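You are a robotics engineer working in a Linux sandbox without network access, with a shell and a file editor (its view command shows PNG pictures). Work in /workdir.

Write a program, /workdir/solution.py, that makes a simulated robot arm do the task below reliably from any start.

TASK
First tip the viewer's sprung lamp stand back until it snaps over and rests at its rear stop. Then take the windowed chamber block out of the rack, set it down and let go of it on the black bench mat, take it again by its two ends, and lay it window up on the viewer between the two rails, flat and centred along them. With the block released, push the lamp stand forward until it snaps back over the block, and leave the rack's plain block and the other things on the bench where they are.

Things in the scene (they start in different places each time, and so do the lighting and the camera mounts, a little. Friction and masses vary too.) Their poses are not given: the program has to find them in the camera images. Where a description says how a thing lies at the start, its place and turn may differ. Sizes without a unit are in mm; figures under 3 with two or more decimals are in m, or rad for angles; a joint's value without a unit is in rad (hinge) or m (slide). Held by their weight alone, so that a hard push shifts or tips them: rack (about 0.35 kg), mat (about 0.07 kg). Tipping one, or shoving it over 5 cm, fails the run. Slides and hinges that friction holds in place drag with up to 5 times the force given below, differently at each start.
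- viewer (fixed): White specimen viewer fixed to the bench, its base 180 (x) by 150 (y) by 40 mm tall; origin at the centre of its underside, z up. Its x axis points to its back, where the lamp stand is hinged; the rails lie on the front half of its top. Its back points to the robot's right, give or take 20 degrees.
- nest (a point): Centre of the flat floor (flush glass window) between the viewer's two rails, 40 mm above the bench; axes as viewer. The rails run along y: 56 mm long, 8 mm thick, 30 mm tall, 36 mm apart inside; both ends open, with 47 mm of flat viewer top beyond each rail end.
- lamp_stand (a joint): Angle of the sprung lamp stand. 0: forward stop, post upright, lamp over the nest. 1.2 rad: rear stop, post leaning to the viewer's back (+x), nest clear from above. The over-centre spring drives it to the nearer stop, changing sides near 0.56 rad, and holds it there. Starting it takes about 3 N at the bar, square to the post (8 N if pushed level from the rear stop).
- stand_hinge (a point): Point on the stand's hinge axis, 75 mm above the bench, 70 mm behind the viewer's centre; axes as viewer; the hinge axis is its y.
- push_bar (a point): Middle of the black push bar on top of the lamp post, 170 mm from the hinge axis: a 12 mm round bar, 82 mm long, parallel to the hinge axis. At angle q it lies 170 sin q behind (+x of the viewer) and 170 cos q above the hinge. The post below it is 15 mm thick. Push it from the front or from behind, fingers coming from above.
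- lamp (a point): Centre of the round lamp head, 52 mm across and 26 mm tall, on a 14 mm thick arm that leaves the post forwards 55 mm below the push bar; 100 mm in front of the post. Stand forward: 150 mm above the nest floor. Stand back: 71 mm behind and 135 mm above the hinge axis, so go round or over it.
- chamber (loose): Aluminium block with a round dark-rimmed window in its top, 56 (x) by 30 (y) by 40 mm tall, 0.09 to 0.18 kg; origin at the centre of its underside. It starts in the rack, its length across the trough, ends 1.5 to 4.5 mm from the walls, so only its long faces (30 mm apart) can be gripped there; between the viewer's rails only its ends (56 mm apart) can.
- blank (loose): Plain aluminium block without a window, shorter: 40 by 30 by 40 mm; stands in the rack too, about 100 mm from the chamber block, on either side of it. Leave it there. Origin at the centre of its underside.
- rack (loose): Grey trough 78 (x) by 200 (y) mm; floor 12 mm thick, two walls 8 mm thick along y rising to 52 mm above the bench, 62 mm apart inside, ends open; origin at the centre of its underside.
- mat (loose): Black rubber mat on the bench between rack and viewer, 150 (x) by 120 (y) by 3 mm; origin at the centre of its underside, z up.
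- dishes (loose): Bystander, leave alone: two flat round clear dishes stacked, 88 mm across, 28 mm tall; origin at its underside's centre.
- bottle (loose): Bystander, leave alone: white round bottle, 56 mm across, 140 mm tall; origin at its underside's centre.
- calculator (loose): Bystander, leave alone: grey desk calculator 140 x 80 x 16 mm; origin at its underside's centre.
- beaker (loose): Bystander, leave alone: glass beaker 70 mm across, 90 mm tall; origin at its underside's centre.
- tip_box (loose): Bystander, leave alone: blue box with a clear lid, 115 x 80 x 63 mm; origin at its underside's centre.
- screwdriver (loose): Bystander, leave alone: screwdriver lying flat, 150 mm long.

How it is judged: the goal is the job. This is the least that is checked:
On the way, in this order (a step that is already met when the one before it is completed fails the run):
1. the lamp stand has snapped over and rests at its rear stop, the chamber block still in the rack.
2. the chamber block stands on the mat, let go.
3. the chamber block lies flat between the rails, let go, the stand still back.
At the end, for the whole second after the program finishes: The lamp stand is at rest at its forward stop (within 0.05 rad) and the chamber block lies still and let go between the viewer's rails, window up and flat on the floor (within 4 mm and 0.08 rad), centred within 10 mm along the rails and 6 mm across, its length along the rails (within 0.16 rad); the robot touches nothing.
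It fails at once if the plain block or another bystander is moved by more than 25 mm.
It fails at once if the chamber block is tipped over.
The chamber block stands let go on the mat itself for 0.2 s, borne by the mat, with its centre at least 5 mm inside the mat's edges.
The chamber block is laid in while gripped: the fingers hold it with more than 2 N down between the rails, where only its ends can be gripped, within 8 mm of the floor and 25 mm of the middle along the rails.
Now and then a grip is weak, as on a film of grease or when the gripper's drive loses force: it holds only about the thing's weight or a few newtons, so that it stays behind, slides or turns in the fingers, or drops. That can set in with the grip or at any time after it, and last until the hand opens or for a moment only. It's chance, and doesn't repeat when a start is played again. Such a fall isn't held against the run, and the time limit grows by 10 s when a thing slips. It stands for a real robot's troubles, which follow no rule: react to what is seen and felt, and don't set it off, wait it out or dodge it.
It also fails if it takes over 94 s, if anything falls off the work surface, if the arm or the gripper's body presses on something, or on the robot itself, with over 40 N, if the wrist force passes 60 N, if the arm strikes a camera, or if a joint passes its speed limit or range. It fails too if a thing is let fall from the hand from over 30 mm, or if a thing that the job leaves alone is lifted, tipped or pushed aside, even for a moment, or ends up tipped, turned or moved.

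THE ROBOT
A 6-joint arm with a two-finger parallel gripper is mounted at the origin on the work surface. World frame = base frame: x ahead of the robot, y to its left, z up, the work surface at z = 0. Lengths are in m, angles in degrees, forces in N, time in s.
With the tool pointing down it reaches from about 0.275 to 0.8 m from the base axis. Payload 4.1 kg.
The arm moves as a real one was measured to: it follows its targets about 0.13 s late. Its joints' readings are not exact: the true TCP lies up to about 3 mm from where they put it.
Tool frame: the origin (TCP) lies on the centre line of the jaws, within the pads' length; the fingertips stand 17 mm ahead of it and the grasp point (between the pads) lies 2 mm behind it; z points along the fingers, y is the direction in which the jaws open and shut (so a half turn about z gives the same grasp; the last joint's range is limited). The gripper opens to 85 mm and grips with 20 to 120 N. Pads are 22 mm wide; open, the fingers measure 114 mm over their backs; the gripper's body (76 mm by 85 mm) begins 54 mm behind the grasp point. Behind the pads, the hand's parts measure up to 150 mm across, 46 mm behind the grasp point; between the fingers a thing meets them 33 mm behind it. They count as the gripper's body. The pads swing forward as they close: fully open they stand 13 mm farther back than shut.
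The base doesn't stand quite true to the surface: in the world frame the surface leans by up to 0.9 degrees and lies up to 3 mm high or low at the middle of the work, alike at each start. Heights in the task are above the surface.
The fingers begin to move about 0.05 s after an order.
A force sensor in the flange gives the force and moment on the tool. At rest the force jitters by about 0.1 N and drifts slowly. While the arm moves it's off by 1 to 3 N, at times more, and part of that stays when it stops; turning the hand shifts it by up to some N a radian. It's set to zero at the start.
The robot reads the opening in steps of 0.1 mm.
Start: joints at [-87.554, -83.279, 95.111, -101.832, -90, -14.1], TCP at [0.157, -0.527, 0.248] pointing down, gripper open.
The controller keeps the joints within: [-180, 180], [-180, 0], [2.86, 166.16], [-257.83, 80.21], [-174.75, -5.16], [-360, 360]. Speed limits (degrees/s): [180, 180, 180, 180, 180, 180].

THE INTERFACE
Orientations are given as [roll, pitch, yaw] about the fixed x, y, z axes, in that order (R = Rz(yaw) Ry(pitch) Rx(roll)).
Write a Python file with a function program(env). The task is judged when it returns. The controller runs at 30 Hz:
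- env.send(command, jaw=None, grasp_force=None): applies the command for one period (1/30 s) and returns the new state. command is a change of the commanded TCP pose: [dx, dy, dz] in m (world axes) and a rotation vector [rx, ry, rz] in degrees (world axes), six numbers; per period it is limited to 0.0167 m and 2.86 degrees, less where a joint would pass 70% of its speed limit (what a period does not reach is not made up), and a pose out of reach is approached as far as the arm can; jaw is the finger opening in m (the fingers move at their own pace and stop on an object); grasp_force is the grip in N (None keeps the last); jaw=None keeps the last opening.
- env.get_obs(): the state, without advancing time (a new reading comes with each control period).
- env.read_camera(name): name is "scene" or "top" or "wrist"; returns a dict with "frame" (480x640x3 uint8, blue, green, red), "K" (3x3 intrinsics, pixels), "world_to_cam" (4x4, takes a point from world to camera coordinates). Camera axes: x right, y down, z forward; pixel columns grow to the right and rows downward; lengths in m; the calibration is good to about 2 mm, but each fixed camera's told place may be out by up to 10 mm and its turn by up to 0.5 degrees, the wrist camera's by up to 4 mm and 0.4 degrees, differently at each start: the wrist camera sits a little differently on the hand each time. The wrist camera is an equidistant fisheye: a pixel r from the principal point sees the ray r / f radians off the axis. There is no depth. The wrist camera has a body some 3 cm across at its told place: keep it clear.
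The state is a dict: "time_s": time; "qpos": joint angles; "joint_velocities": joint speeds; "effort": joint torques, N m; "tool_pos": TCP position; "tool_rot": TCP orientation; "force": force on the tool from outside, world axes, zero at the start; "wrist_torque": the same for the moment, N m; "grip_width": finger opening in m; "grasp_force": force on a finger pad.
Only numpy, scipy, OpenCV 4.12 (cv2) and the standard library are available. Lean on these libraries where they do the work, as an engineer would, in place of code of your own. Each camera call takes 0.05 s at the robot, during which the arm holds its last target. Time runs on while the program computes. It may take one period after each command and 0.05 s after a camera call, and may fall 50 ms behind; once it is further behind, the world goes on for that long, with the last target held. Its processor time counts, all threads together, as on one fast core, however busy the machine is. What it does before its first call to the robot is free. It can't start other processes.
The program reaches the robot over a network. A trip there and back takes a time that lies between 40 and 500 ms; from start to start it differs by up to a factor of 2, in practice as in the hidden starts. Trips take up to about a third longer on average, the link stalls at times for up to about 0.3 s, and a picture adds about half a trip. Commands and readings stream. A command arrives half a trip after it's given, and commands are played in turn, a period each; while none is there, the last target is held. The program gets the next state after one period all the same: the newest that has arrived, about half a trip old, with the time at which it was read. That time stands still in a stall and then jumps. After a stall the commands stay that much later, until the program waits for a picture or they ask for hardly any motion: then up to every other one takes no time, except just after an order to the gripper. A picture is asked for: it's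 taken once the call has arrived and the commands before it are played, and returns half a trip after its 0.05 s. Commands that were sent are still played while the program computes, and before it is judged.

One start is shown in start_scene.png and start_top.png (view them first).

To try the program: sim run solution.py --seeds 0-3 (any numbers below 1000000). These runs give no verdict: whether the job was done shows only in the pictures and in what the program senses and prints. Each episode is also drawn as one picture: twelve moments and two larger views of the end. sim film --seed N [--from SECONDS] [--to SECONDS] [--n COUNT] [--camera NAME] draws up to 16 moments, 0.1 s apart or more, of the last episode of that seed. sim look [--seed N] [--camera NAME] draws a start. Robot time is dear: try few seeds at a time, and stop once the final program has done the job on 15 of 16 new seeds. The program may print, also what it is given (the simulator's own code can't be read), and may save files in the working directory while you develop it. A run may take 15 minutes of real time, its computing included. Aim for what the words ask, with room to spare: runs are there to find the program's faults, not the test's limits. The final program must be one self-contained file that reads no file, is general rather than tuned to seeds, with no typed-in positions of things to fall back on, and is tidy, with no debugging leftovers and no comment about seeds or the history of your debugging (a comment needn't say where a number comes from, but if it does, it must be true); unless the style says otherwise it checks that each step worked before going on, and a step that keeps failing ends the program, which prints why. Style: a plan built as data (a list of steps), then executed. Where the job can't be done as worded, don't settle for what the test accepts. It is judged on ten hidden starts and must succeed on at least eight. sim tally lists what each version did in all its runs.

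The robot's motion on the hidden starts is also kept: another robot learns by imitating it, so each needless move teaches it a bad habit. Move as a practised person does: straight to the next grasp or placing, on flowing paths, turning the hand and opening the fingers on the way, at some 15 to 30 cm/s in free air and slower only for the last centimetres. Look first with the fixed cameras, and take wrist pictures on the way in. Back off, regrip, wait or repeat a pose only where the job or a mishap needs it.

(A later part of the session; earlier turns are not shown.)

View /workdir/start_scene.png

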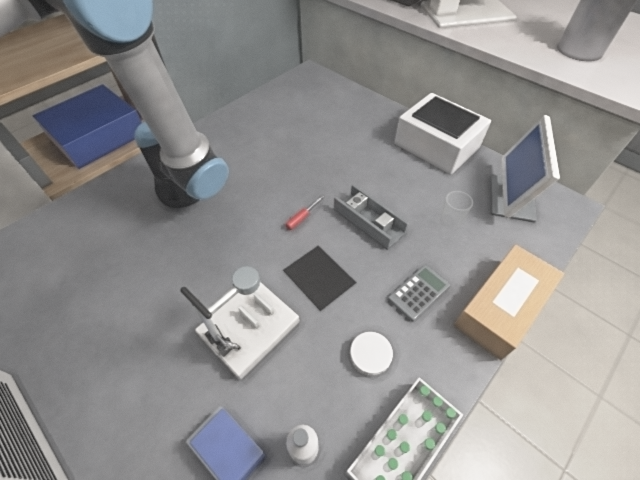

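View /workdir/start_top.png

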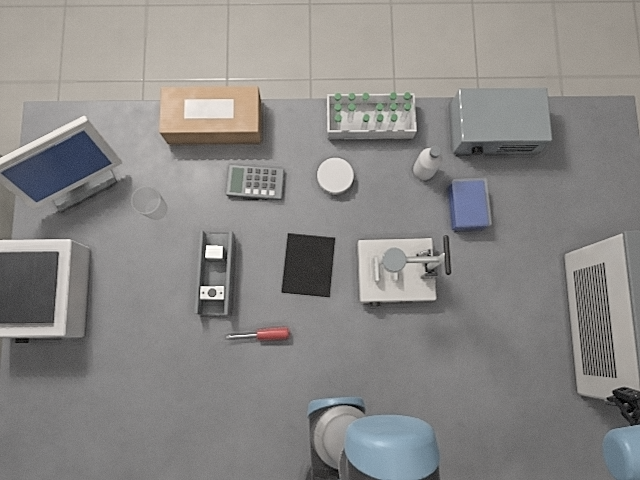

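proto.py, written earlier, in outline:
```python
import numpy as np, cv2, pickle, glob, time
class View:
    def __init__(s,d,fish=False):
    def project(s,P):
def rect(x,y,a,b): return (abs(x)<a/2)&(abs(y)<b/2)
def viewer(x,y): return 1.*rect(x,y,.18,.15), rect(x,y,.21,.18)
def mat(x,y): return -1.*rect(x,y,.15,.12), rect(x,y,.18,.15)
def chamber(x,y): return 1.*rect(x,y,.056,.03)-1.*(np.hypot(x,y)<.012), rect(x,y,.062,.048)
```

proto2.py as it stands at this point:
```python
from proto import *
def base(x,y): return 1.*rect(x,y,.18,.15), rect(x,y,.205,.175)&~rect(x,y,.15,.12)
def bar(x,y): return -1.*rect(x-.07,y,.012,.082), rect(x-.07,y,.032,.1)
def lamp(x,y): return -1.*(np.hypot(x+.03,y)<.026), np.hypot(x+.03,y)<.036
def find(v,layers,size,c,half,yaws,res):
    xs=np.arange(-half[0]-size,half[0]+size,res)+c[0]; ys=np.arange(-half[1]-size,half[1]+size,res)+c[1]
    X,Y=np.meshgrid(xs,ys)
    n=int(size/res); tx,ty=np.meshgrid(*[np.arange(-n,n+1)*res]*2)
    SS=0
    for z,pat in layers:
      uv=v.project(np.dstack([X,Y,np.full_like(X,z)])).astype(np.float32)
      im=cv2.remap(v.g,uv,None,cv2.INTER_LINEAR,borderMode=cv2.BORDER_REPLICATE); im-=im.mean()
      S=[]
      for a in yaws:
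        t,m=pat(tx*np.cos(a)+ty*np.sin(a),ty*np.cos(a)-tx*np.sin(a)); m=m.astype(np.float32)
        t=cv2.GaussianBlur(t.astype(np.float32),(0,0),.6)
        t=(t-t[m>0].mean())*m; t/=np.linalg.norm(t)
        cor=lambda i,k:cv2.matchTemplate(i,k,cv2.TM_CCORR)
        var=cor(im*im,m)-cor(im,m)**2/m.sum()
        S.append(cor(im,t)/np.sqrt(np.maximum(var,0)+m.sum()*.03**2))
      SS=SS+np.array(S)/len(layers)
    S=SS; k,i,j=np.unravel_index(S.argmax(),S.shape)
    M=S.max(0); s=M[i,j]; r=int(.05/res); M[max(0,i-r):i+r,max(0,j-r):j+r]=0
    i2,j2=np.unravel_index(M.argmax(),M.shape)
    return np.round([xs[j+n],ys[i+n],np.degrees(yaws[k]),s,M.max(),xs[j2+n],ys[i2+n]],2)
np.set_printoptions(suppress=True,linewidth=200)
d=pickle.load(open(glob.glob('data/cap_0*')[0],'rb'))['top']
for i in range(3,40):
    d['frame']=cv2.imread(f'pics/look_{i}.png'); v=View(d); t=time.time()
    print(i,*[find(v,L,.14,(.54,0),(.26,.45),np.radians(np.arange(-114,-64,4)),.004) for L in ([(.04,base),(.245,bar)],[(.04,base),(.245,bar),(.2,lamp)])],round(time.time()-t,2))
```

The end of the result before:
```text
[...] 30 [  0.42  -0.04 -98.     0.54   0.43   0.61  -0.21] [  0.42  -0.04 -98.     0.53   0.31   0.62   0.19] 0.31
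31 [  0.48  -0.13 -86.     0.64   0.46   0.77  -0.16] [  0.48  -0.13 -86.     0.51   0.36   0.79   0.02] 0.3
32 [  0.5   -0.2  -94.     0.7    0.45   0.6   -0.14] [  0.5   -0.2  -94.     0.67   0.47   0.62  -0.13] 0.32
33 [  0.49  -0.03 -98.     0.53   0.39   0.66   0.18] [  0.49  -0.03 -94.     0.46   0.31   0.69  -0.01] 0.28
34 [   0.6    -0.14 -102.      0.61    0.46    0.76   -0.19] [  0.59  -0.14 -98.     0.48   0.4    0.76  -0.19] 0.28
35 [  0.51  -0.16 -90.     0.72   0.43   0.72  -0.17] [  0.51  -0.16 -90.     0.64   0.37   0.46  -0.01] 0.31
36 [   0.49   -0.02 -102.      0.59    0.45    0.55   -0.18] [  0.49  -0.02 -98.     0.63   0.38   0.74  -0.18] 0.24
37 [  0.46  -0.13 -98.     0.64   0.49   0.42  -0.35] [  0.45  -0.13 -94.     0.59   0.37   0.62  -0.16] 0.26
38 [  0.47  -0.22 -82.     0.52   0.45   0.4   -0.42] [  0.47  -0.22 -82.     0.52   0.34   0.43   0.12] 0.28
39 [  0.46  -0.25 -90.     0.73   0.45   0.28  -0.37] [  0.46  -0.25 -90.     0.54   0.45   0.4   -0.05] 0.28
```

```bash
cd /workdir; cat > explore.py <<'E'
import numpy as np, cv2, pickle, sys, time
from scipy.spatial.transform import Rotation as Rot
sys.path.insert(0,'/workdir')
src=open('/workdir/proto2.py').read().split('np.set_printoptions')[0].replace('np.round([xs[j+n],ys[i+n],np.degrees(yaws[k]),s,M.max(),xs[j2+n],ys[i2+n]],2)','np.array([xs[j+n],ys[i+n],yaws[k],s])')
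exec(src)
def program(env):
    L=[];tr=[]
    def pic(n,tag):
        d=env.read_camera(n); L.append((tag,d,env.get_obs())); return d
    v=View(pic('top','top')); pic('scene','scene'); pic('wrist','start')
    m=find(v,[(.003,mat)],.12,(.54,0),(.26,.45),np.radians(np.arange(-90,90,6)),.005)
    c=find(v,[(.052,chamber)],.04,m[:2]+(0,.2),(.2,.15),np.radians(np.arange(0,180,6)),.0025)
    w=find(v,[(.04,base),(.245,bar),(.2,lamp)],.14,m[:2]-(0,.22),(.15,.15),np.radians(np.arange(-114,-64,4)),.004)
    print(m,c,w)
    o=env.get_obs(); cur=np.r_[o['tool_pos'],np.radians(o['tool_rot'][2])]
    def go(p,jaw=None,v=.25):
        nonlocal cur
        p=np.array(p); n=int(30*max(np.linalg.norm(p[:3]-cur[:3])/v,abs(p[3]-cur[3])/1.2))+1
        s=np.convolve(np.ones(n)/n,np.ones(8)/8)
        for k in s:
            d=(p-cur)*k; o=env.send([*d[:3],0,0,np.degrees(d[3])],jaw=jaw); tr.append((o,d))
        cur=p
    def hold(n):
        for _ in range(n): tr.append((env.send([0]*6),np.zeros(4)))
    ax=np.array([np.cos(w[2]),np.sin(w[2])])
    go([*(w[:2]+ax*.15),.3,w[2]]); pic('wrist','v0')
    go([*(w[:2]+ax*.04),.3,w[2]],jaw=0); pic('wrist','v1'); hold(10); pic('wrist','v1b')
    go([*(w[:2]-ax*.12),.3,w[2]],jaw=.056)
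    go([*c[:2],.13,c[2]-np.pi]); pic('wrist','c0');hold(10); pic('wrist','c0b')
    go([*c[:2],.09,c[2]-np.pi]); hold(8); pic('wrist','c1')
    go([*m[:2],.1,-.8],jaw=.03); hold(8); pic('wrist','m0')
    go([*m[:2],.1,-2.3],jaw=.085); hold(8); pic('wrist','m1')
    pickle.dump((L,tr,(m,c,w)),open('/workdir/data/ex_%d.pkl'%(w[0]*1e3),'wb'))
E
sim run explore.py --seeds 0-1; python3 - <<'E'
import cv2,numpy as np,glob,pickle
for k,f in enumerate(sorted(glob.glob('/workdir/data/ex_*'))):
    L,tr,_=pickle.load(open(f,'rb')); D={t:d['frame'] for t,d,o in L}
    print(f,[(t,round(o['time_s'],2)) for t,d,o in L])
    cv2.imwrite(f'/workdir/z{k}.png',np.vstack([np.hstack([D[a] for a in r]) for r in (('v0','v1','c0'),('c1','m0','m1'))]))
E
```

View /workdir/z0.png

View /workdir/z1.png

```text
seed 0: ran (13.08 s, 0.08 s of it while the program computed)
  peaks (forces smoothed over 0.04 s; joint_speed as a share of its limit): {'wrist_N': 1.12, 'joint_speed': 0.37}
  printed:
    [ 0.46        0.095      -0.10471976  0.94071496] [0.52       0.3475     1.67551608 0.79497874] [ 0.462      -0.159      -1.85004901  0.59756392]
seed 1: ran (13.67 s, 0.11 s of it while the program computed)
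  peaks (forces smoothed over 0.04 s; joint_speed as a share of its limit): {'wrist_N': 1.14, 'joint_speed': 0.42}
  printed:
    [0.6        0.16       0.10471976 0.93603283] [0.535      0.38       1.46607657 0.7540952 ] [ 0.598      -0.03       -1.29154365  0.64168304]
seed 0 drawn, picture: /workdir/pics/film_4_0.png
seed 1 drawn, picture: /workdir/pics/film_4_1.png
2 run
/workdir/data/ex_462.pkl [('top', 0.12), ('scene', 0.27), ('start', 0.46), ('v0', 2.38), ('v1', 3.23), ('v1b', 3.73), ('c0', 6.75), ('c0b', 7.24), ('c1', 8.07), ('m0', 9.82), ('m1', 11.75)]
/workdir/data/ex_598.pkl [('top', 0.12), ('scene', 0.28), ('start', 0.44), ('v0', 3.42), ('v1', 4.29), ('v1b', 4.79), ('c0', 7.47), ('c0b', 7.97), ('c1', 8.8), ('m0', 10.38), ('m1', 12.33)]
```

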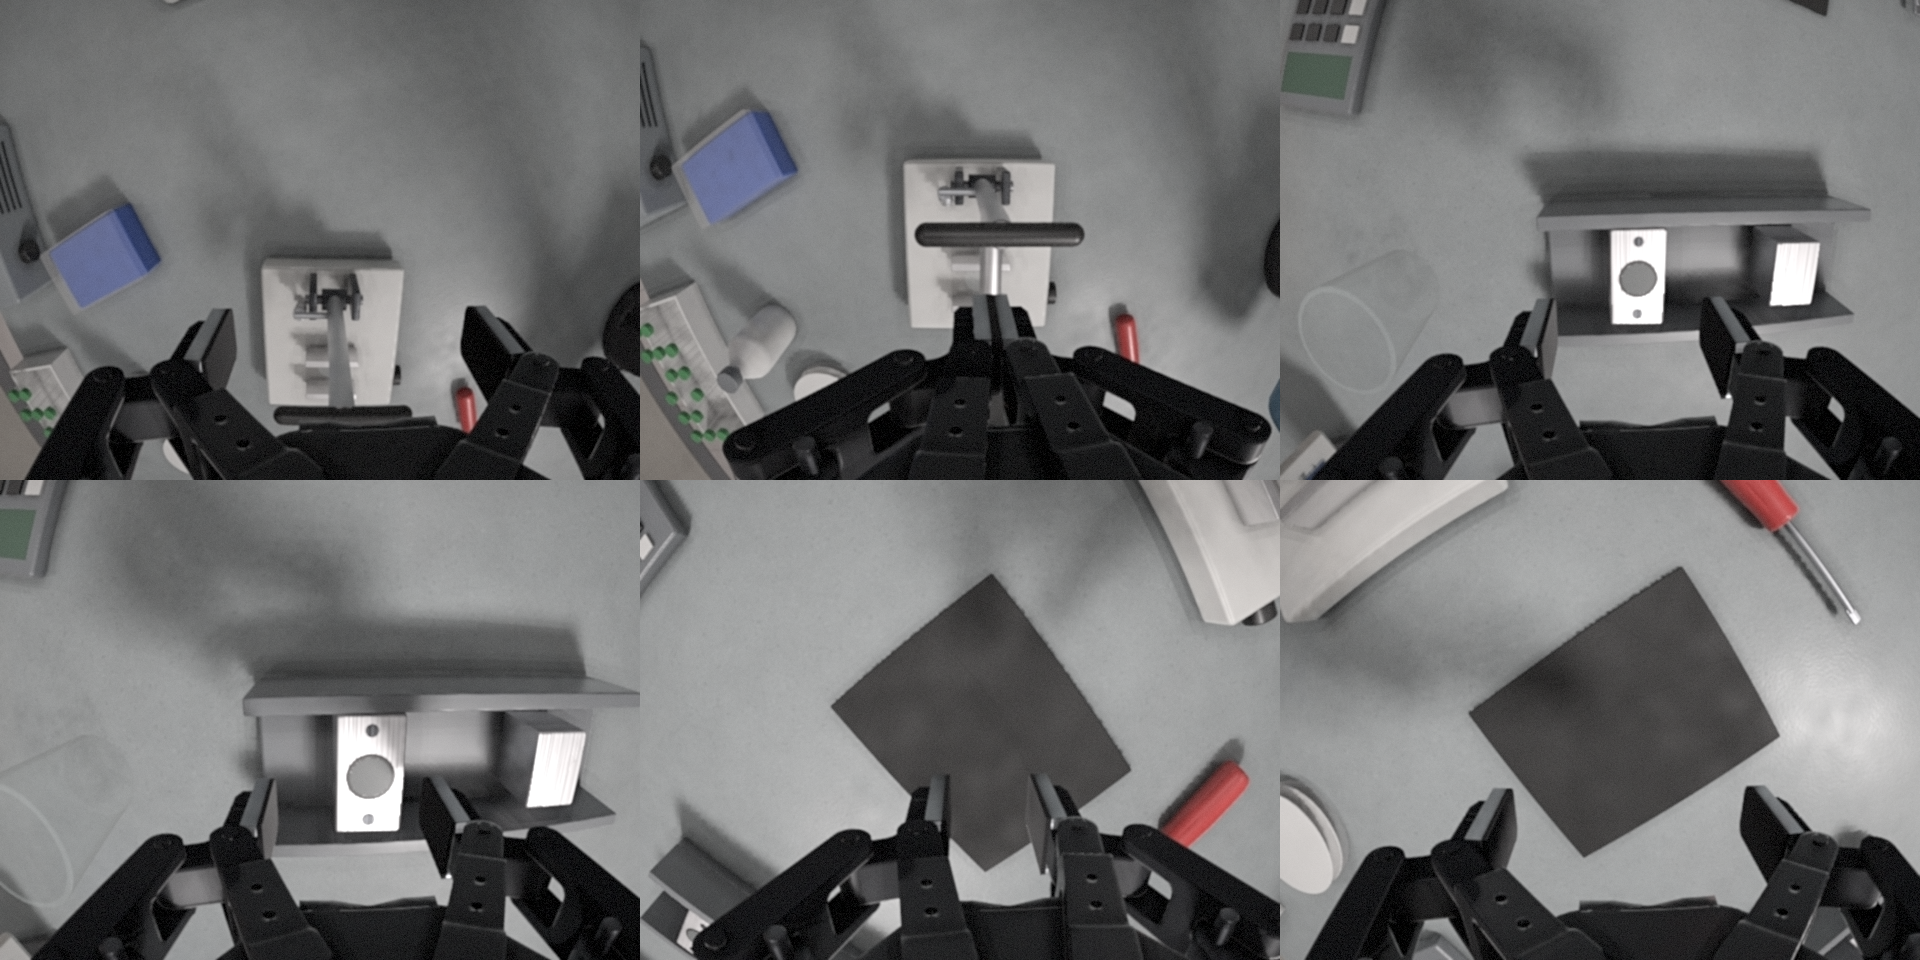

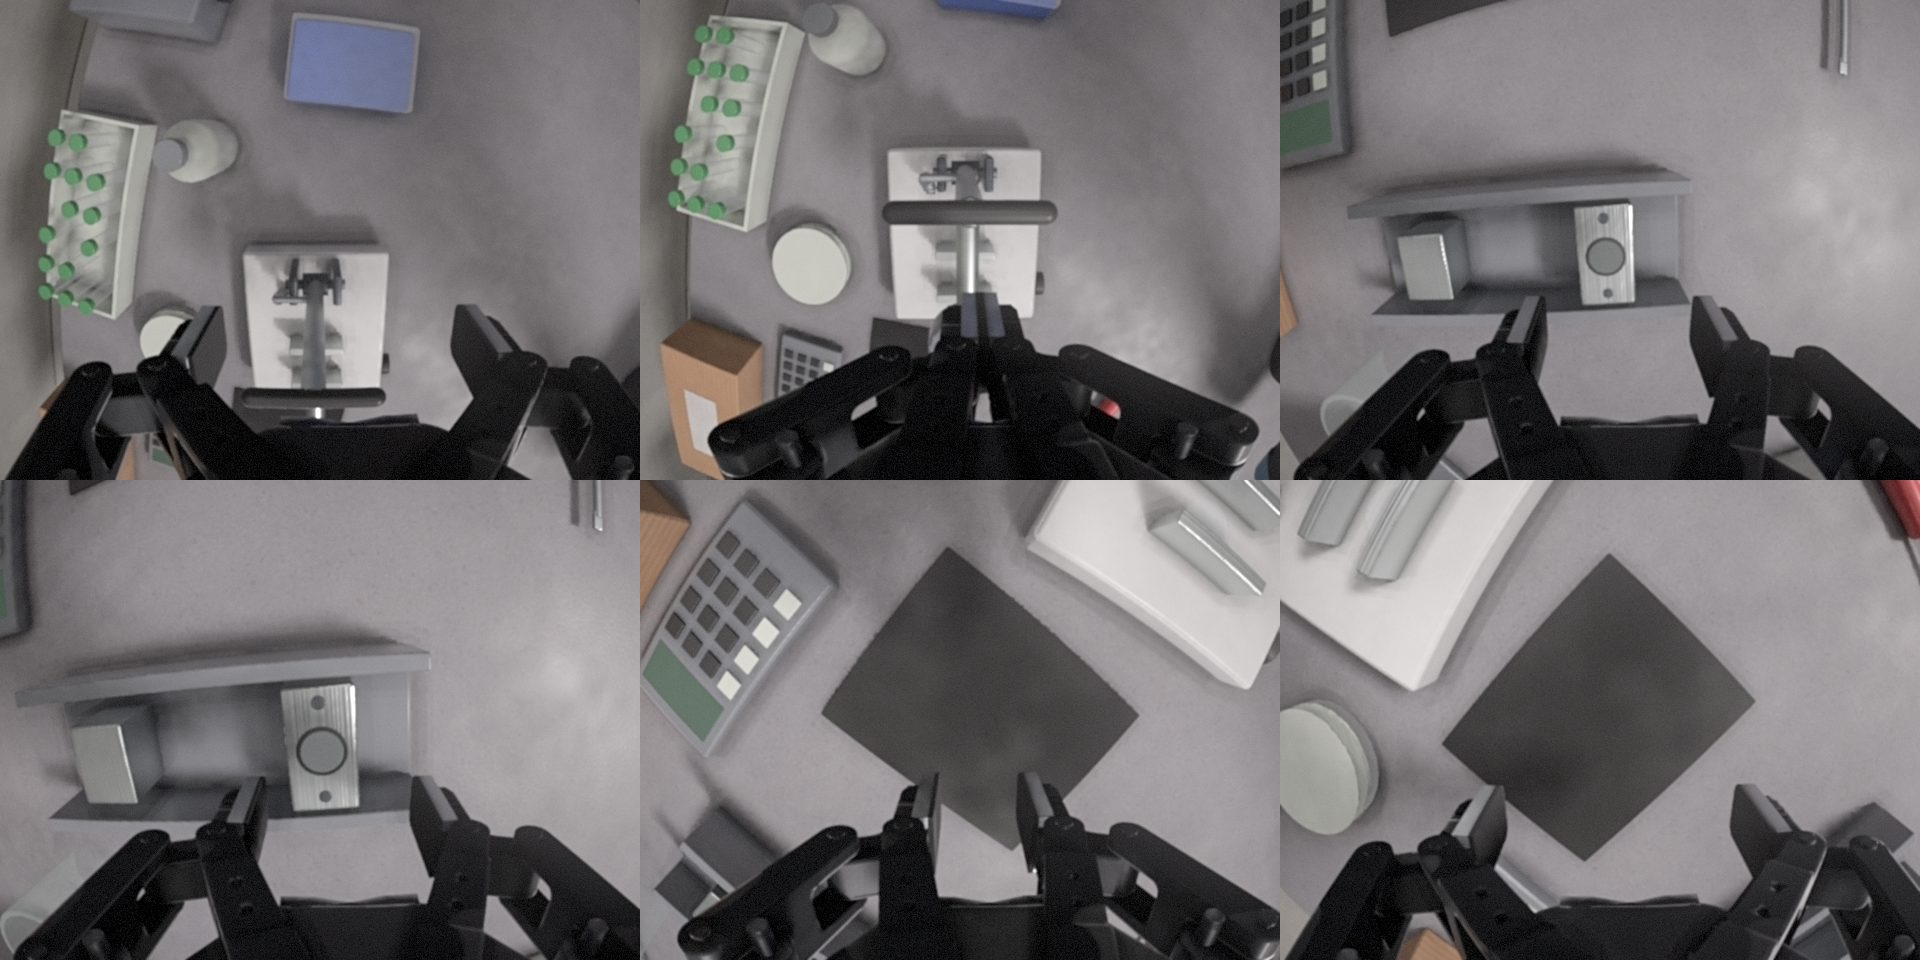

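```bash
cd /workdir; python3 - <<'E'
import cv2,numpy as np,glob,pickle
rows=[]
for k,f in enumerate(sorted(glob.glob('/workdir/data/ex_*'))):
    L,tr,_=pickle.load(open(f,'rb')); D={t:d['frame'] for t,d,o in L}
    z=lambda a,x,y:cv2.resize(a[y:y+200,x:x+200],None,fx=3,fy=3,interpolation=cv2.INTER_CUBIC)
    rows.append(np.hstack([z(D['v1b'],230,140),z(D['c1'],260 if k==0 else 220,180),z(D['m0'],440,0)]))
    # tracking
    t=np.array([o['time_s'] for o,d in tr]); P=np.array([o['tool_pos'] for o,d in tr]); C=L[0][2]['tool_pos']+np.cumsum([d[:3] for o,d in tr],0)
    F=np.array([o['force'] for o,d in tr])
    print(np.round(1e3*(P-C)[-12:],2)); print(np.round(F[::15],1).T)
    print([ (round(o['time_s'],2),round(o['grip_width'],4),round(o['grasp_force'],1)) for o,d in tr[40:120:3]])
    for t_,d,o in L[2:]: print(t_,np.round(np.linalg.inv(d['world_to_cam'])[:3,3],4),np.round(o['tool_pos'],4))
cv2.imwrite('z.png',np.vstack(rows))
E
```

View /workdir/z.png

```text
[[ 0.01 -0.   -0.  ]
 [-0.    0.01 -0.01]
 [ 0.01 -0.   -0.  ]
 [-0.    0.   -0.01]
 [ 0.    0.   -0.  ]
 [-0.    0.   -0.01]
 [ 0.   -0.   -0.  ]
 [-0.    0.01 -0.01]
 [ 0.   -0.   -0.  ]
 [ 0.   -0.   -0.01]
 [ 0.   -0.   -0.  ]
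 [ 0.   -0.   -0.  ]]
[[ 0.1 -0.7  0.3  1.8  3.   2.   2.4  3.7  2.6  1.9  2.6 -1.6  1.   1.2
   0.6 -1.3 -2.4 -3.2  1.   2.1]
 [ 0.   1.1 -0.1 -1.4 -2.2 -1.8 -2.8  0.6 -3.5 -0.  -0.4 -2.  -0.  -0.1
   2.7 -1.  -0.6  0.6 -0.5 -1.1]
 [-0.3 -0.1 -0.2 -0.5 -2.  -0.1  1.2 -1.7 -1.1  2.4 -0.3 -1.1  0.2  0.4
  -1.4  2.9 -0.6 -0.6  2.1 -2.3]]
[(1.91, 0.0854, 0.0), (2.01, 0.0854, 0.0), (2.11, 0.0854, 0.0), (2.21, 0.0854, 0.0), (2.48, 0.0854, 0.0), (2.58, 0.0765, 0.0), (2.67, 0.0628, 0.0), (2.77, 0.0478, 0.0), (2.88, 0.0323, 0.0), (2.98, 0.0161, 0.0), (3.08, 0.0012, 0.0), (3.33, 0.0, 0.0), (3.43, 0.0, 0.0), (3.53, 0.0, 0.0), (3.79, 0.0, 0.0), (3.89, 0.0047, 0.0), (3.99, 0.0195, 0.0), (4.09, 0.0345, 0.0), (4.19, 0.0494, 0.0), (4.28, 0.0559, 0.0), (4.39, 0.0559, 0.0), (4.49, 0.0559, 0.0), (4.59, 0.0559, 0.0), (4.69, 0.0559, 0.0), (4.79, 0.0559, 0.0), (4.89, 0.0559, 0.0), (4.99, 0.0559, 0.0)]
start [ 0.1843 -0.5914  0.3747] [ 0.1566 -0.5272  0.2483]
v0 [ 0.4032 -0.3788  0.425 ] [ 0.4187 -0.3049  0.2996]
v1 [ 0.4373 -0.2757  0.4265] [ 0.4502 -0.2003  0.3001]
v1b [ 0.4397 -0.2665  0.4264] [ 0.451  -0.1975  0.3   ]
c0 [0.5343 0.2699 0.2603] [0.5197 0.3447 0.1311]
c0b [0.5354 0.2793 0.2564] [0.52   0.3475 0.13  ]
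c1 [0.5354 0.2793 0.2165] [0.52   0.3475 0.09  ]
m0 [0.5143 0.051  0.2264] [0.46  0.095 0.1  ]
m1 [0.4199 0.0377 0.2264] [0.46  0.095 0.1  ]
[[-0.01  0.   -0.01]
 [ 0.    0.01 -0.  ]
 [ 0.    0.01 -0.  ]
 [ 0.01 -0.   -0.  ]
 [ 0.    0.01 -0.  ]
 [ 0.    0.01 -0.  ]
 [ 0.   -0.   -0.  ]
 [ 0.   -0.   -0.  ]
 [ 0.    0.01 -0.  ]
 [ 0.01  0.01 -0.  ]
 [ 0.    0.01 -0.  ]
 [-0.    0.01 -0.01]]
[[-0.1 -1.4  1.1  1.   0.5 -0.7  1.2 -0.4  1.4 -0.8  0.5  0.7 -2.3 -0.9
  -1.2 -1.7  0.1  2.3  0.9 -0.6 -2.4]
 [-0.   0.2  2.6  0.5  1.6 -0.3 -0.2 -0.4 -1.7  1.3  0.6 -0.4  2.1 -0.7
  -0.3  1.6 -0.6  1.   2.9  0.7  0.4]
 [-0.1  0.9 -1.5 -0.3 -0.3 -1.5  0.4 -0.2  0.9  0.2  0.4  0.   1.5  0.9
  -0.5  0.7  1.4  0.6  0.3 -0.   0.2]]
[(1.92, 0.0854, 0.0), (2.02, 0.0854, 0.0), (2.12, 0.0854, 0.0), (2.21, 0.0854, 0.0), (2.32, 0.0854, 0.0), (2.42, 0.0854, 0.0), (2.52, 0.0854, 0.0), (2.62, 0.0854, 0.0), (2.71, 0.0854, 0.0), (2.81, 0.0854, 0.0), (2.91, 0.0854, 0.0), (3.02, 0.0854, 0.0), (3.12, 0.0854, 0.0), (3.22, 0.0854, 0.0), (3.52, 0.0854, 0.0), (3.61, 0.0777, 0.0), (3.72, 0.0628, 0.0), (3.81, 0.0491, 0.0), (3.92, 0.0323, 0.0), (4.02, 0.0161, 0.0), (4.12, 0.0012, 0.0), (4.39, 0.0, 0.0), (4.49, 0.0, 0.0), (4.59, 0.0, 0.0), (4.85, 0.0, 0.0), (4.96, 0.0047, 0.0), (5.06, 0.0195, 0.0)]
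start [ 0.1843 -0.5914  0.3747] [ 0.1566 -0.5272  0.2483]
v0 [ 0.6584 -0.2446  0.4255] [ 0.6372 -0.1757  0.2997]
v1 [ 0.6389 -0.142   0.4266] [ 0.6098 -0.0708  0.3002]
v1b [ 0.6361 -0.1329  0.4264] [ 0.609  -0.0684  0.3   ]
c0 [0.5377 0.3013 0.2613] [0.5351 0.3776 0.1312]
c0b [0.5359 0.3101 0.2564] [0.535 0.38  0.13 ]
c1 [0.5359 0.3101 0.2165] [0.535 0.38  0.09 ]
m0 [0.6542 0.116  0.2264] [0.6  0.16 0.1 ]
m1 [0.5599 0.1027 0.2264] [0.6  0.16 0.1 ]
```

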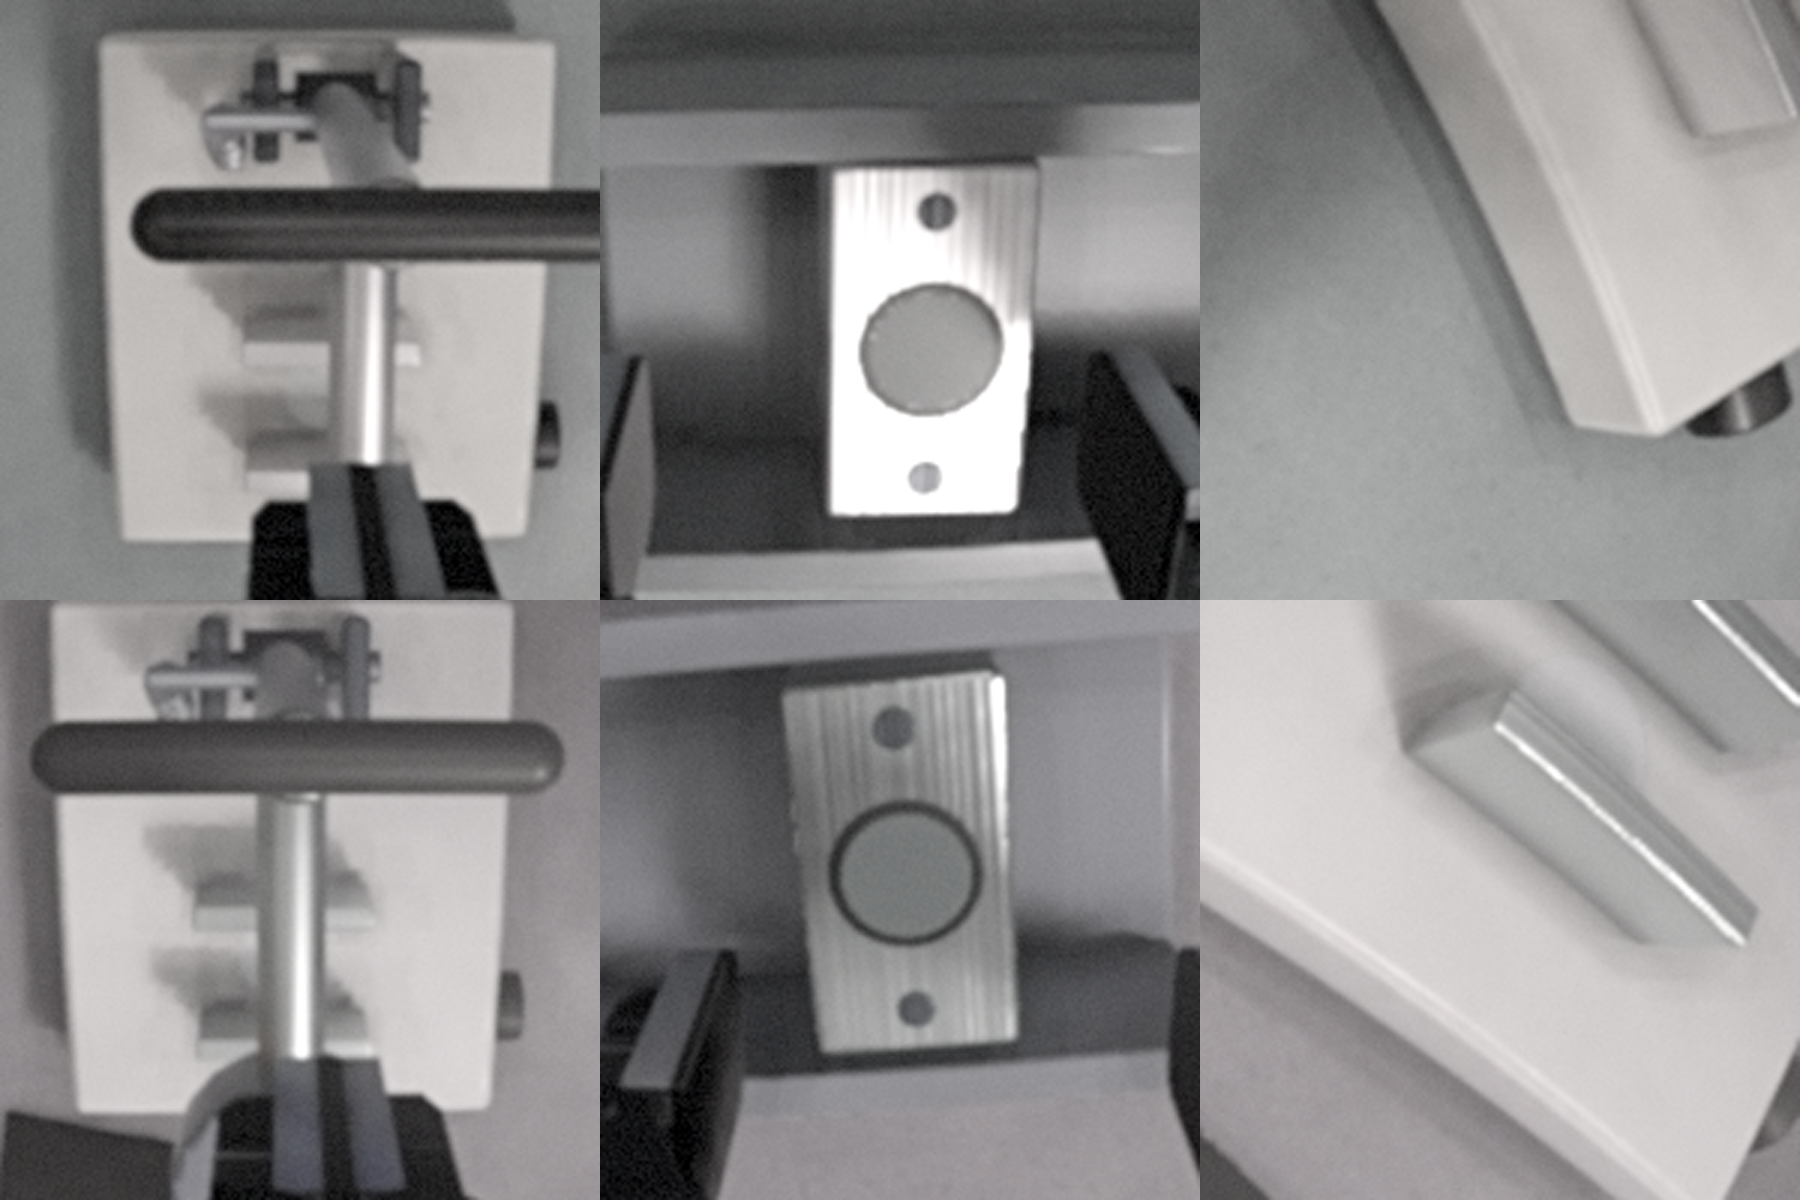

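```bash
cd /workdir; cat > vis.py <<'E'
import cv2
import numpy as np
from scipy.ndimage import map_coordinates
from scipy.optimize import least_squares
from scipy.spatial.transform import Rotation

MM = 1e-3
def frame(xyz=(0, 0, 0), yaw=0.0, pitch=0.0, roll=0.0):
    T = np.eye(4)
    T[:3, :3] = Rotation.from_euler("xyz", [roll, pitch, yaw]).as_matrix()
    T[:3, 3] = xyz
    return T
def apply(T, points):
    return np.asarray(points) @ T[:3, :3].T + T[:3, 3]
def yaw_of(T): return np.arctan2(T[1,0],T[0,0])
def line(a, b, sign, step=2.0):
    a, b = np.array(a, float), np.array(b, float)
    n = max(2, int(np.linalg.norm(b - a) / step))
    s = (np.arange(n)[:, None] + 0.5) / n
    return np.c_[(a + s * (b - a)) * MM, np.tile((b - a) / np.linalg.norm(b - a), (n, 1)), np.full(n, sign)]
def outline(lx, ly, z, sign, step):
    c = [(lx / 2, -ly / 2, z), (lx / 2, ly / 2, z), (-lx / 2, ly / 2, z), (-lx / 2, -ly / 2, z)]
    return np.vstack([line(c[i - 1], c[i], sign, step) for i in range(4)])
def circle(x, r, z, sign, n):
    a = np.linspace(0, 2 * np.pi, n, endpoint=False)
    return np.c_[np.c_[x + r * np.cos(a), r * np.sin(a), np.full(n, z)] * MM, -np.sin(a), np.cos(a), 0 * a, np.full(n, sign)]
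class View:
    def __init__(self, picture, fisheye):
        self.K, self.to_cam, self.fisheye = picture["K"], picture["world_to_cam"], fisheye
        self.grey = cv2.GaussianBlur(cv2.cvtColor(picture["frame"], cv2.COLOR_BGR2GRAY).astype(np.float32), (0, 0), 0.7)
        self.hidden = np.zeros(self.grey.shape, np.uint8)
    def project(self, points):
        c = apply(self.to_cam, points)
        r = np.hypot(c[..., 0], c[..., 1]) + 1e-9
        scale = np.arctan2(r, c[..., 2]) / r if self.fisheye else 1 / c[..., 2]
        return c[..., :2] * scale[..., None] * self.K[0, 0] + self.K[:2, 2]
    def sample(self, uv):
        return cv2.remap(self.grey, uv.astype(np.float32), None, cv2.INTER_LINEAR, borderMode=cv2.BORDER_REPLICATE)
    def sees(self,uv):
        return map_coordinates(self.hidden, uv.T[::-1], order=0, cval=1)==0
def fit_edges(view, edges, pose, spread, reaches=(8,4,2)):
    def moved(p):
        T=np.eye(4);T[:3,:3]=Rotation.from_rotvec(p[3:]).as_matrix();T[:3,3]=p[:3]
        return pose@T
    spread=np.array(spread,float); p=np.zeros(6)
    for reach in reaches:
        T=moved(p*spread)
        uv=view.project(apply(T,edges[:,:3]))
        along=view.project(apply(T,edges[:,:3]+1e-4*edges[:,3:6]))-uv
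        along/=np.linalg.norm(along,axis=1,keepdims=True)
        normal=np.c_[along[:,1],-along[:,0]]
        offsets=np.arange(-reach-1,reach+1.1,.5)
        grid=uv[:,None]+offsets[:,None]*normal[:,None]
        profile=sum(view.sample(grid+k*along[:,None]) for k in (-1.5,0,1.5))/3
        slope=np.gradient(profile,.5,axis=1)
        slope=np.where(edges[:,6:]==0,abs(slope),slope*edges[:,6:])
        k=2+np.argmax((slope*np.exp(-.5*(offsets/reach)**2))[:,2:-2],axis=1)
        i=np.arange(len(k)); a,b,c=slope[i,k-1],slope[i,k],slope[i,k+1]
        shift=offsets[k]+.5*np.clip((a-c)/np.minimum(2*(a-2*b+c),-1e-6),-1,1)
        seen=view.sees(uv); good=seen&(b>2)
        target=uv+shift[:,None]*normal
        w=np.minimum(b/8,1)*good
        def res(p):
            return np.r_[w*np.sum((view.project(apply(moved(p*spread),edges[:,:3]))-target)*normal,axis=1),.5*p]
        p=least_squares(res,p,loss='cauchy',f_scale=max(.5,reach/5),max_nfev=6).x
    err=np.sum((view.project(apply(moved(p*spread),edges[:,:3]))-target)*normal,axis=1)
    view.dbg=(view.project(apply(moved(p*spread),edges[:,:3])),good,err)
    return moved(p*spread),np.sum(good&(abs(err)<1))/max(seen.sum(),1)
E
cat > t1.py <<'E'
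from vis import *
import pickle,glob,time
np.set_printoptions(precision=2,suppress=True,linewidth=200)
def draw(v,d,s=3,h=110):
    uv,g,e=v.dbg; c=((uv.min(0)+uv.max(0))/2)
    M=np.array([[s,0,s*(h*1.3-c[0])],[0,s,s*(h-c[1])]])
    im=cv2.warpAffine(d['frame'],M,(int(2.6*h*s),int(2*h*s)),flags=cv2.INTER_CUBIC)
    for p,gg,ee in zip(uv@M[:,:2].T+M[:,2],g,e): cv2.circle(im,tuple(np.round(p).astype(int)),1,(0,255,0) if gg and abs(ee)<1 else (0,0,255),-1)
    return im
def pads(g,tip):
    E=[]
    for s in (1,-1):
        y=s*g/2
        E+=[line((-9,y,tip),(9,y,tip),0,1.5),line((-11,y,tip-2),(-11,y,tip-20),0,1.5),line((11,y,tip-2),(11,y,tip-30),0,2),line((11,y+s*.5,tip),(11,y+s*6,tip),0,.7)]
    return np.vstack(E)
def tool(o): return frame(o['tool_pos'],*np.radians(o['tool_rot'][::-1]))
if __name__=='__main__':
  ims=[]
  for f in sorted(glob.glob('data/ex_*')):
    L,tr,(m,c,w)=pickle.load(open(f,'rb')); D={t:(d,o) for t,d,o in L}
    for tag,tip in (('start',4),('m1',4),('c1',12.5),('m0',16)):
        d,o=D[tag]; v=View(d,True); T=tool(o); t=time.time()
        P,q=fit_edges(v,pads(o['grip_width']*1e3,tip),T,[.004]*3+[.004]*3,(20,12,6,3,2))
        X=np.linalg.inv(T)@P
        print(tag,X[:3,3]*1e3,Rotation.from_matrix(X[:3,:3]).as_rotvec(degrees=True),q,time.time()-t)
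        if tag=='start': C=X; ims.append(draw(v,d,2,110))
    def V(tag):
        d,o=D[tag]; v=View(d,True); Cam=np.linalg.inv(D['start'][0]['world_to_cam']); TC=np.linalg.inv(tool(D['start'][1]))@Cam
        v.to_cam=np.linalg.inv(TC)@C@TC@v.to_cam; return v,d
    def show(tag,P,q): print(tag,P[:3,3]*1e3,Rotation.from_matrix(P[:3,:3]).as_euler('xyz',degrees=True),round(q,2))
    for tag in ('v0','v1','v1b'):
        v,d=V(tag); P,q=fit_edges(v,outline(180,150,38,-1,5),frame((*w[:2],0),w[2]),[.02,.02,.01,1e-3,1e-3,.05],(20,12,6,3,2)); show(tag,P,q)
    ims.append(draw(v,d,2,110))
    for tag in ('m0','m1'):
        v,d=V(tag); P,q=fit_edges(v,outline(150,120,3,1,5),frame((*m[:2],0),m[2]),[.02,.02,.01,1e-3,1e-3,.05],(30,15,6,3,2)); show(tag,P,q)
    import proto
    for tag in ('c0','c0b','c1'):
        v,d=V(tag); pv=proto.View(d,True); pv.T=v.to_cam
        r=proto.find(pv,proto.chamber,.04,.052,c[:2],(.03,.03),c[2]+np.radians(np.arange(-12,13,3)),.001)
        E=np.vstack([outline(56,30,40,0,2),circle(0,12,40,1,30),circle(20,3,40,1,8),circle(-20,3,40,1,8)])
        P,q=fit_edges(v,E,frame((*r[:2],.012),np.radians(r[2])),[.02,.02,.01,1e-3,1e-3,.05],(12,6,3,2)); show(tag,P,q)
    ims.append(cv2.resize(draw(v,d,4,55),ims[0].shape[1::-1]))
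  cv2.imwrite('z.png',np.vstack([np.hstack(ims[:3]),np.hstack(ims[3:])]))
E
python3 t1.py
```

View /workdir/z.png

```text
start [-1.78  0.95 -3.03] [-0.07 -3.37 -0.12] 0.6444444444444445 0.045438289642333984
m1 [-3.96  1.07 -3.67] [ 0.01 -9.76 -0.23] 0.6222222222222222 0.0332791805267334
c1 [-0.14  0.49 -2.65] [18.05 -4.56  1.72] 0.4777777777777778 0.029433488845825195
m0 [ -0.11   0.17 -19.69] [ 0.79  0.01 -1.91] 0.5333333333333333 0.033318281173706055
v0 [ 459.86 -151.69   13.84] [ -0.     0.01 -96.56] 0.22
v1 [ 475.05 -161.02  -11.6 ] [   0.     -0.   -104.38] 0.22
v1b [ 463.28 -161.53   48.31] [   0.      0.01 -105.15] 0.3
m0 [455.54  81.05  -5.73] [ -0.    -0.   -27.52] 0.06
m1 [450.98  93.6   31.87] [ 0.    0.   -7.34] 0.19
c0 [509.71 344.2    9.32] [ 0.    0.02 95.72] 0.64
c0b [509.63 344.24   9.94] [ 0.    0.01 95.72] 0.64
c1 [508.85 346.78  10.34] [-0.    0.02 95.63] 0.64
start [-3.51 -2.95 -2.94] [ 0.02 -9.91 -0.04] 0.6444444444444445 0.03381156921386719
m1 [-3.37 -2.89 -2.53] [-0.25 -9.07 -0.09] 0.6888888888888889 0.03341555595397949
c1 [-0.12 -3.47 -6.41] [ 1.23 -4.95 -1.  ] 0.5777777777777777 0.029045581817626953
m0 [-0.42 -2.72 -3.28] [  1.52 -10.92   0.13] 0.7 0.03348088264465332
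v0 [602.6  -20.59   6.55] [ -0.     0.   -69.38] 0.17
v1 [611.15 -32.53  31.36] [ -0.    -0.   -73.76] 0.41
v1b [619.86 -40.85   4.65] [ -0.    -0.   -73.88] 0.39
m0 [599.18 146.83  28.96] [-0.  -0.  -9.4] 0.09
m1 [611.56 170.06  10.91] [ 0.   -0.    9.47] 0.14
c0 [539.63 353.46   7.96] [ 0.    0.   89.16] 0.55
c0b [539.51 354.05  10.41] [ 0.    0.   89.21] 0.56
c1 [540.36 361.39   9.57] [ 0.    0.   89.21] 0.6
```

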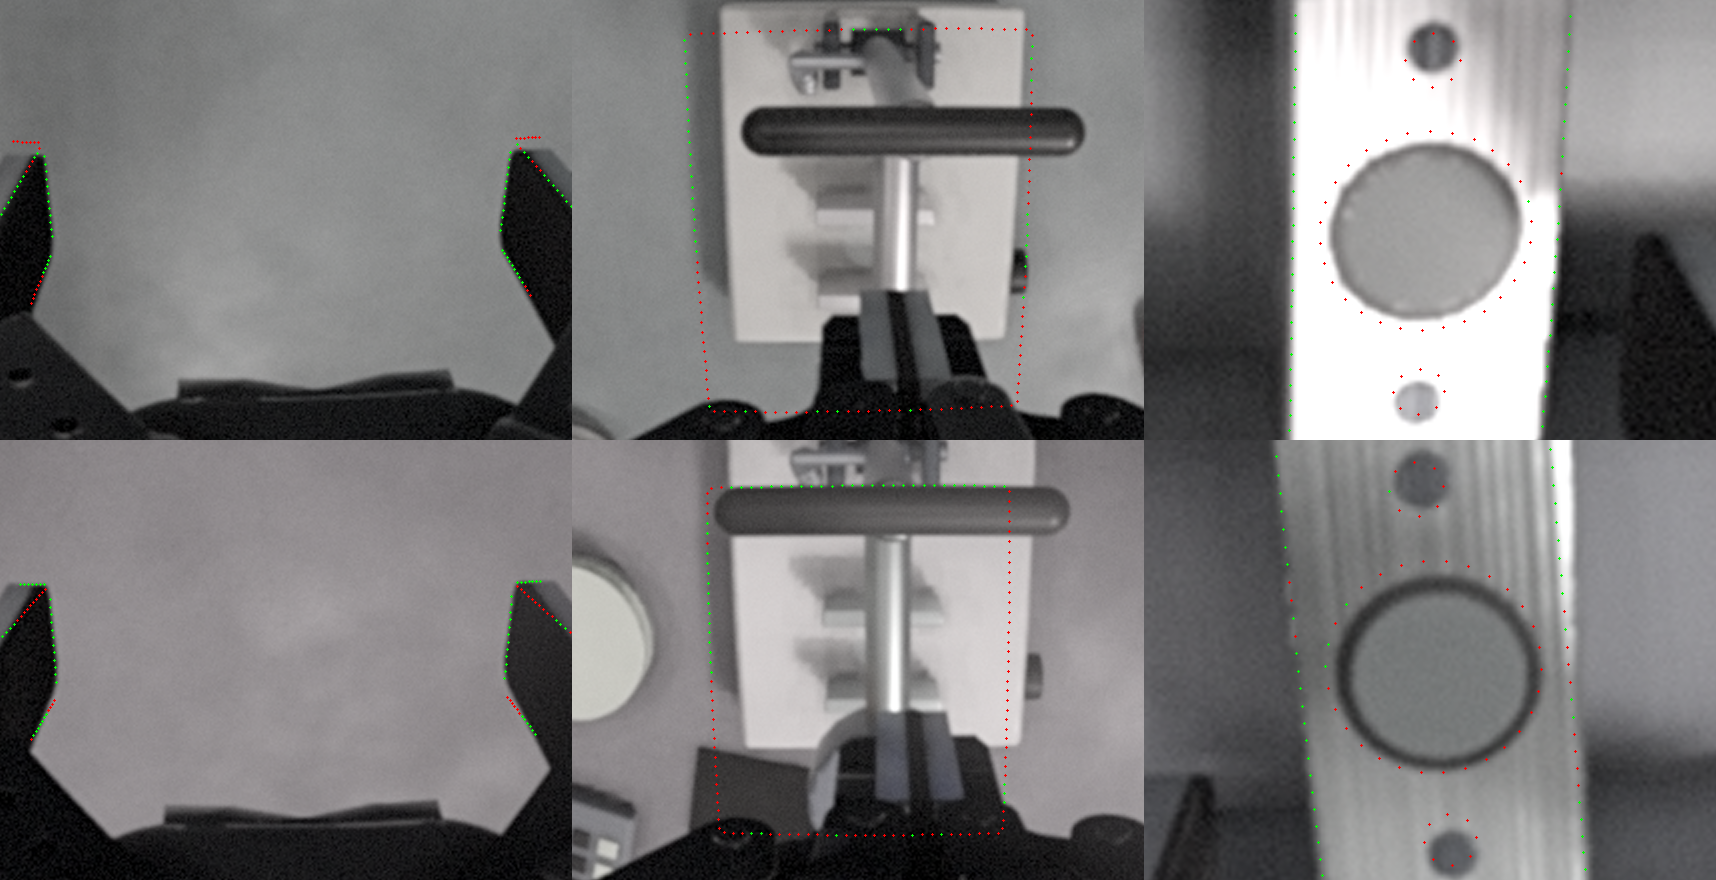

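```bash
cd /workdir; for s in $(seq 2 17); do sim look --seed $s --camera wrist |tail -1; done | tail -2
python3 - <<'E'
s=open('vis.py').read()
a=s.index("        def res(p):"); b=s.index("    err=np.sum")
s=s[:a]+'''        def miss(p):
            return np.sum((view.project(apply(moved(p*spread),edges[:,:3]))-target)*normal,axis=1)
        J=approx_fprime(p,miss,1e-4); r0=miss(p)-J@p
        for scale in np.geomspace(reach,max(.5,reach/6),6):
            W=w**2/(1+((r0+J@p)/scale)**2)**2
            p=np.linalg.solve(J.T@(W[:,None]*J)+np.eye(6),-J.T@(W*r0))
'''+s[b:]
s=s.replace('import least_squares','import approx_fprime')
open('vis.py','w').write(s)
E
cat > t2.py <<'E'
from t1 import *
L,_,_=pickle.load(open('data/ex_462.pkl','rb')); d,o=L[2][1:]; T=tool(o)
def pads(g,tip,wn,wf,sil):
    E=[]
    for s in (1,-1):
        y=s*g/2
        E+=[line((-7,y,tip),(7,y,tip),0,1.5),line((-wf,y,tip-4),(-wf,y,tip-20),0,1.5),line((wn,y+s*sil,tip-4),(wn,y+s*sil,tip-30),0,2),line((wn,y+s*.5,tip),(wn,y+s*6,tip),0,.7)]
    return E
ims=[]
for i in range(40,56):
    d['frame']=cv2.imread(f'pics/look_{i}.png'); v=View(d,True); E=pads(85.4,4,11,11,1.3)
    P,q=fit_edges(v,np.vstack(E),T,[.004]*3+[.002]*3,(20,12,6,3,2))
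    X=np.linalg.inv(T)@P; e=np.split(v.dbg[2],np.cumsum([len(x) for x in E])[:-1])
    print(X[:3,3]*1e3,Rotation.from_matrix(X[:3,:3]).as_rotvec(degrees=True),round(q,2),np.array([np.median(x) for x in e]))
    uv=v.dbg[0]; 
    if i<44:
      for h in (uv[:len(uv)//2],uv[len(uv)//2:]):
        v.dbg=(h,np.ones(len(h),bool),np.zeros(len(h))); ims.append(cv2.convertScaleAbs(draw(v,d,4,45),alpha=1.7))
cv2.imwrite('z.png',np.vstack([np.hstack(ims[:4]),np.hstack(ims[4:])]))
E
python3 t2.py
```

View /workdir/z.png

```text
picture: /workdir/pics/look_54.png
picture: /workdir/pics/look_55.png
[-3.16  0.2  -5.24] [-0.02  0.    0.04] 0.76 [-2.43 -0.33  0.1   0.68  2.51  0.23 -0.05  0.12]
[ 0.07  0.   -7.72] [ 0.01 -0.   -0.02] 0.76 [-0.85 -0.59  0.15  0.02  2.52  0.48 -0.04 -0.07]
[ 0.67 -0.1  -3.16] [ 0.02  0.   -0.06] 0.76 [-2.47 -0.17  0.12 -0.21  2.54  0.07 -0.03 -0.26]
[ 2.53  0.74 -0.18] [-0.01  0.01  0.01] 0.82 [ 0.04 -0.1   0.18  0.83  0.07  0.5  -0.03 -2.54]
[-0.25  1.06 -8.86] [ 0.01 -0.   -0.02] 0.78 [-2.53 -0.32  0.17 -0.05  2.51  0.2  -0.07 -0.07]
[-0.34 -1.21 -6.83] [ 0.02 -0.   -0.05] 0.77 [-2.49 -0.37  0.13 -0.1   2.46  0.57 -0.04 -0.16]
[-1.71 -2.18 -4.81] [ 0.03 -0.01 -0.05] 0.65 [-0.27 -1.86 -0.33  1.7   2.48 -0.17  0.2  -0.19]
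[-0.18  1.37 -6.91] [-0.03  0.    0.04] 0.74 [-2.42 -0.08  0.04  0.23  2.41 -0.01  0.03  0.21]
[-2.51 -2.63 -4.04] [ 0.02  0.   -0.04] 0.77 [-2.45 -0.39  0.14 -0.35  2.48  0.28 -0.06 -0.16]
[-3.36  0.77 -4.52] [-0.02 -0.    0.03] 0.74 [-2.45 -0.49  0.11  0.59  2.45  0.16 -0.09  0.11]
[-0.23  0.41 -5.78] [-0.01 -0.    0.04] 0.64 [-2.51  0.2  -0.28  0.21 -1.53  2.55 -0.07  0.11]
[-0.26  1.68 -7.72] [-0.03  0.    0.04] 0.76 [-2.54 -0.17  0.04  0.37  2.54  0.08 -0.    0.24]
[-2.81  1.34 -4.67] [ 0.02  0.   -0.01] 0.65 [-2.54  0.02 -1.01 -0.02 -0.08  2.55 -0.12 -0.03]
[-0.24 -2.98 -6.85] [-0.   -0.    0.03] 0.76 [-0.26  0.8  -0.21  0.11 -0.01  2.53 -0.05  0.09]
[-3.4  -1.45 -5.45] [-0.   -0.    0.01] 0.74 [-0.15 -2.47 -0.37  0.72  2.51  0.05 -0.3  -0.02]
[ 2.15 -0.97 -4.32] [-0.05  0.    0.04] 0.82 [ 0.27 -0.06  0.27 -0.26  0.3   0.33  0.02 -2.46]
```

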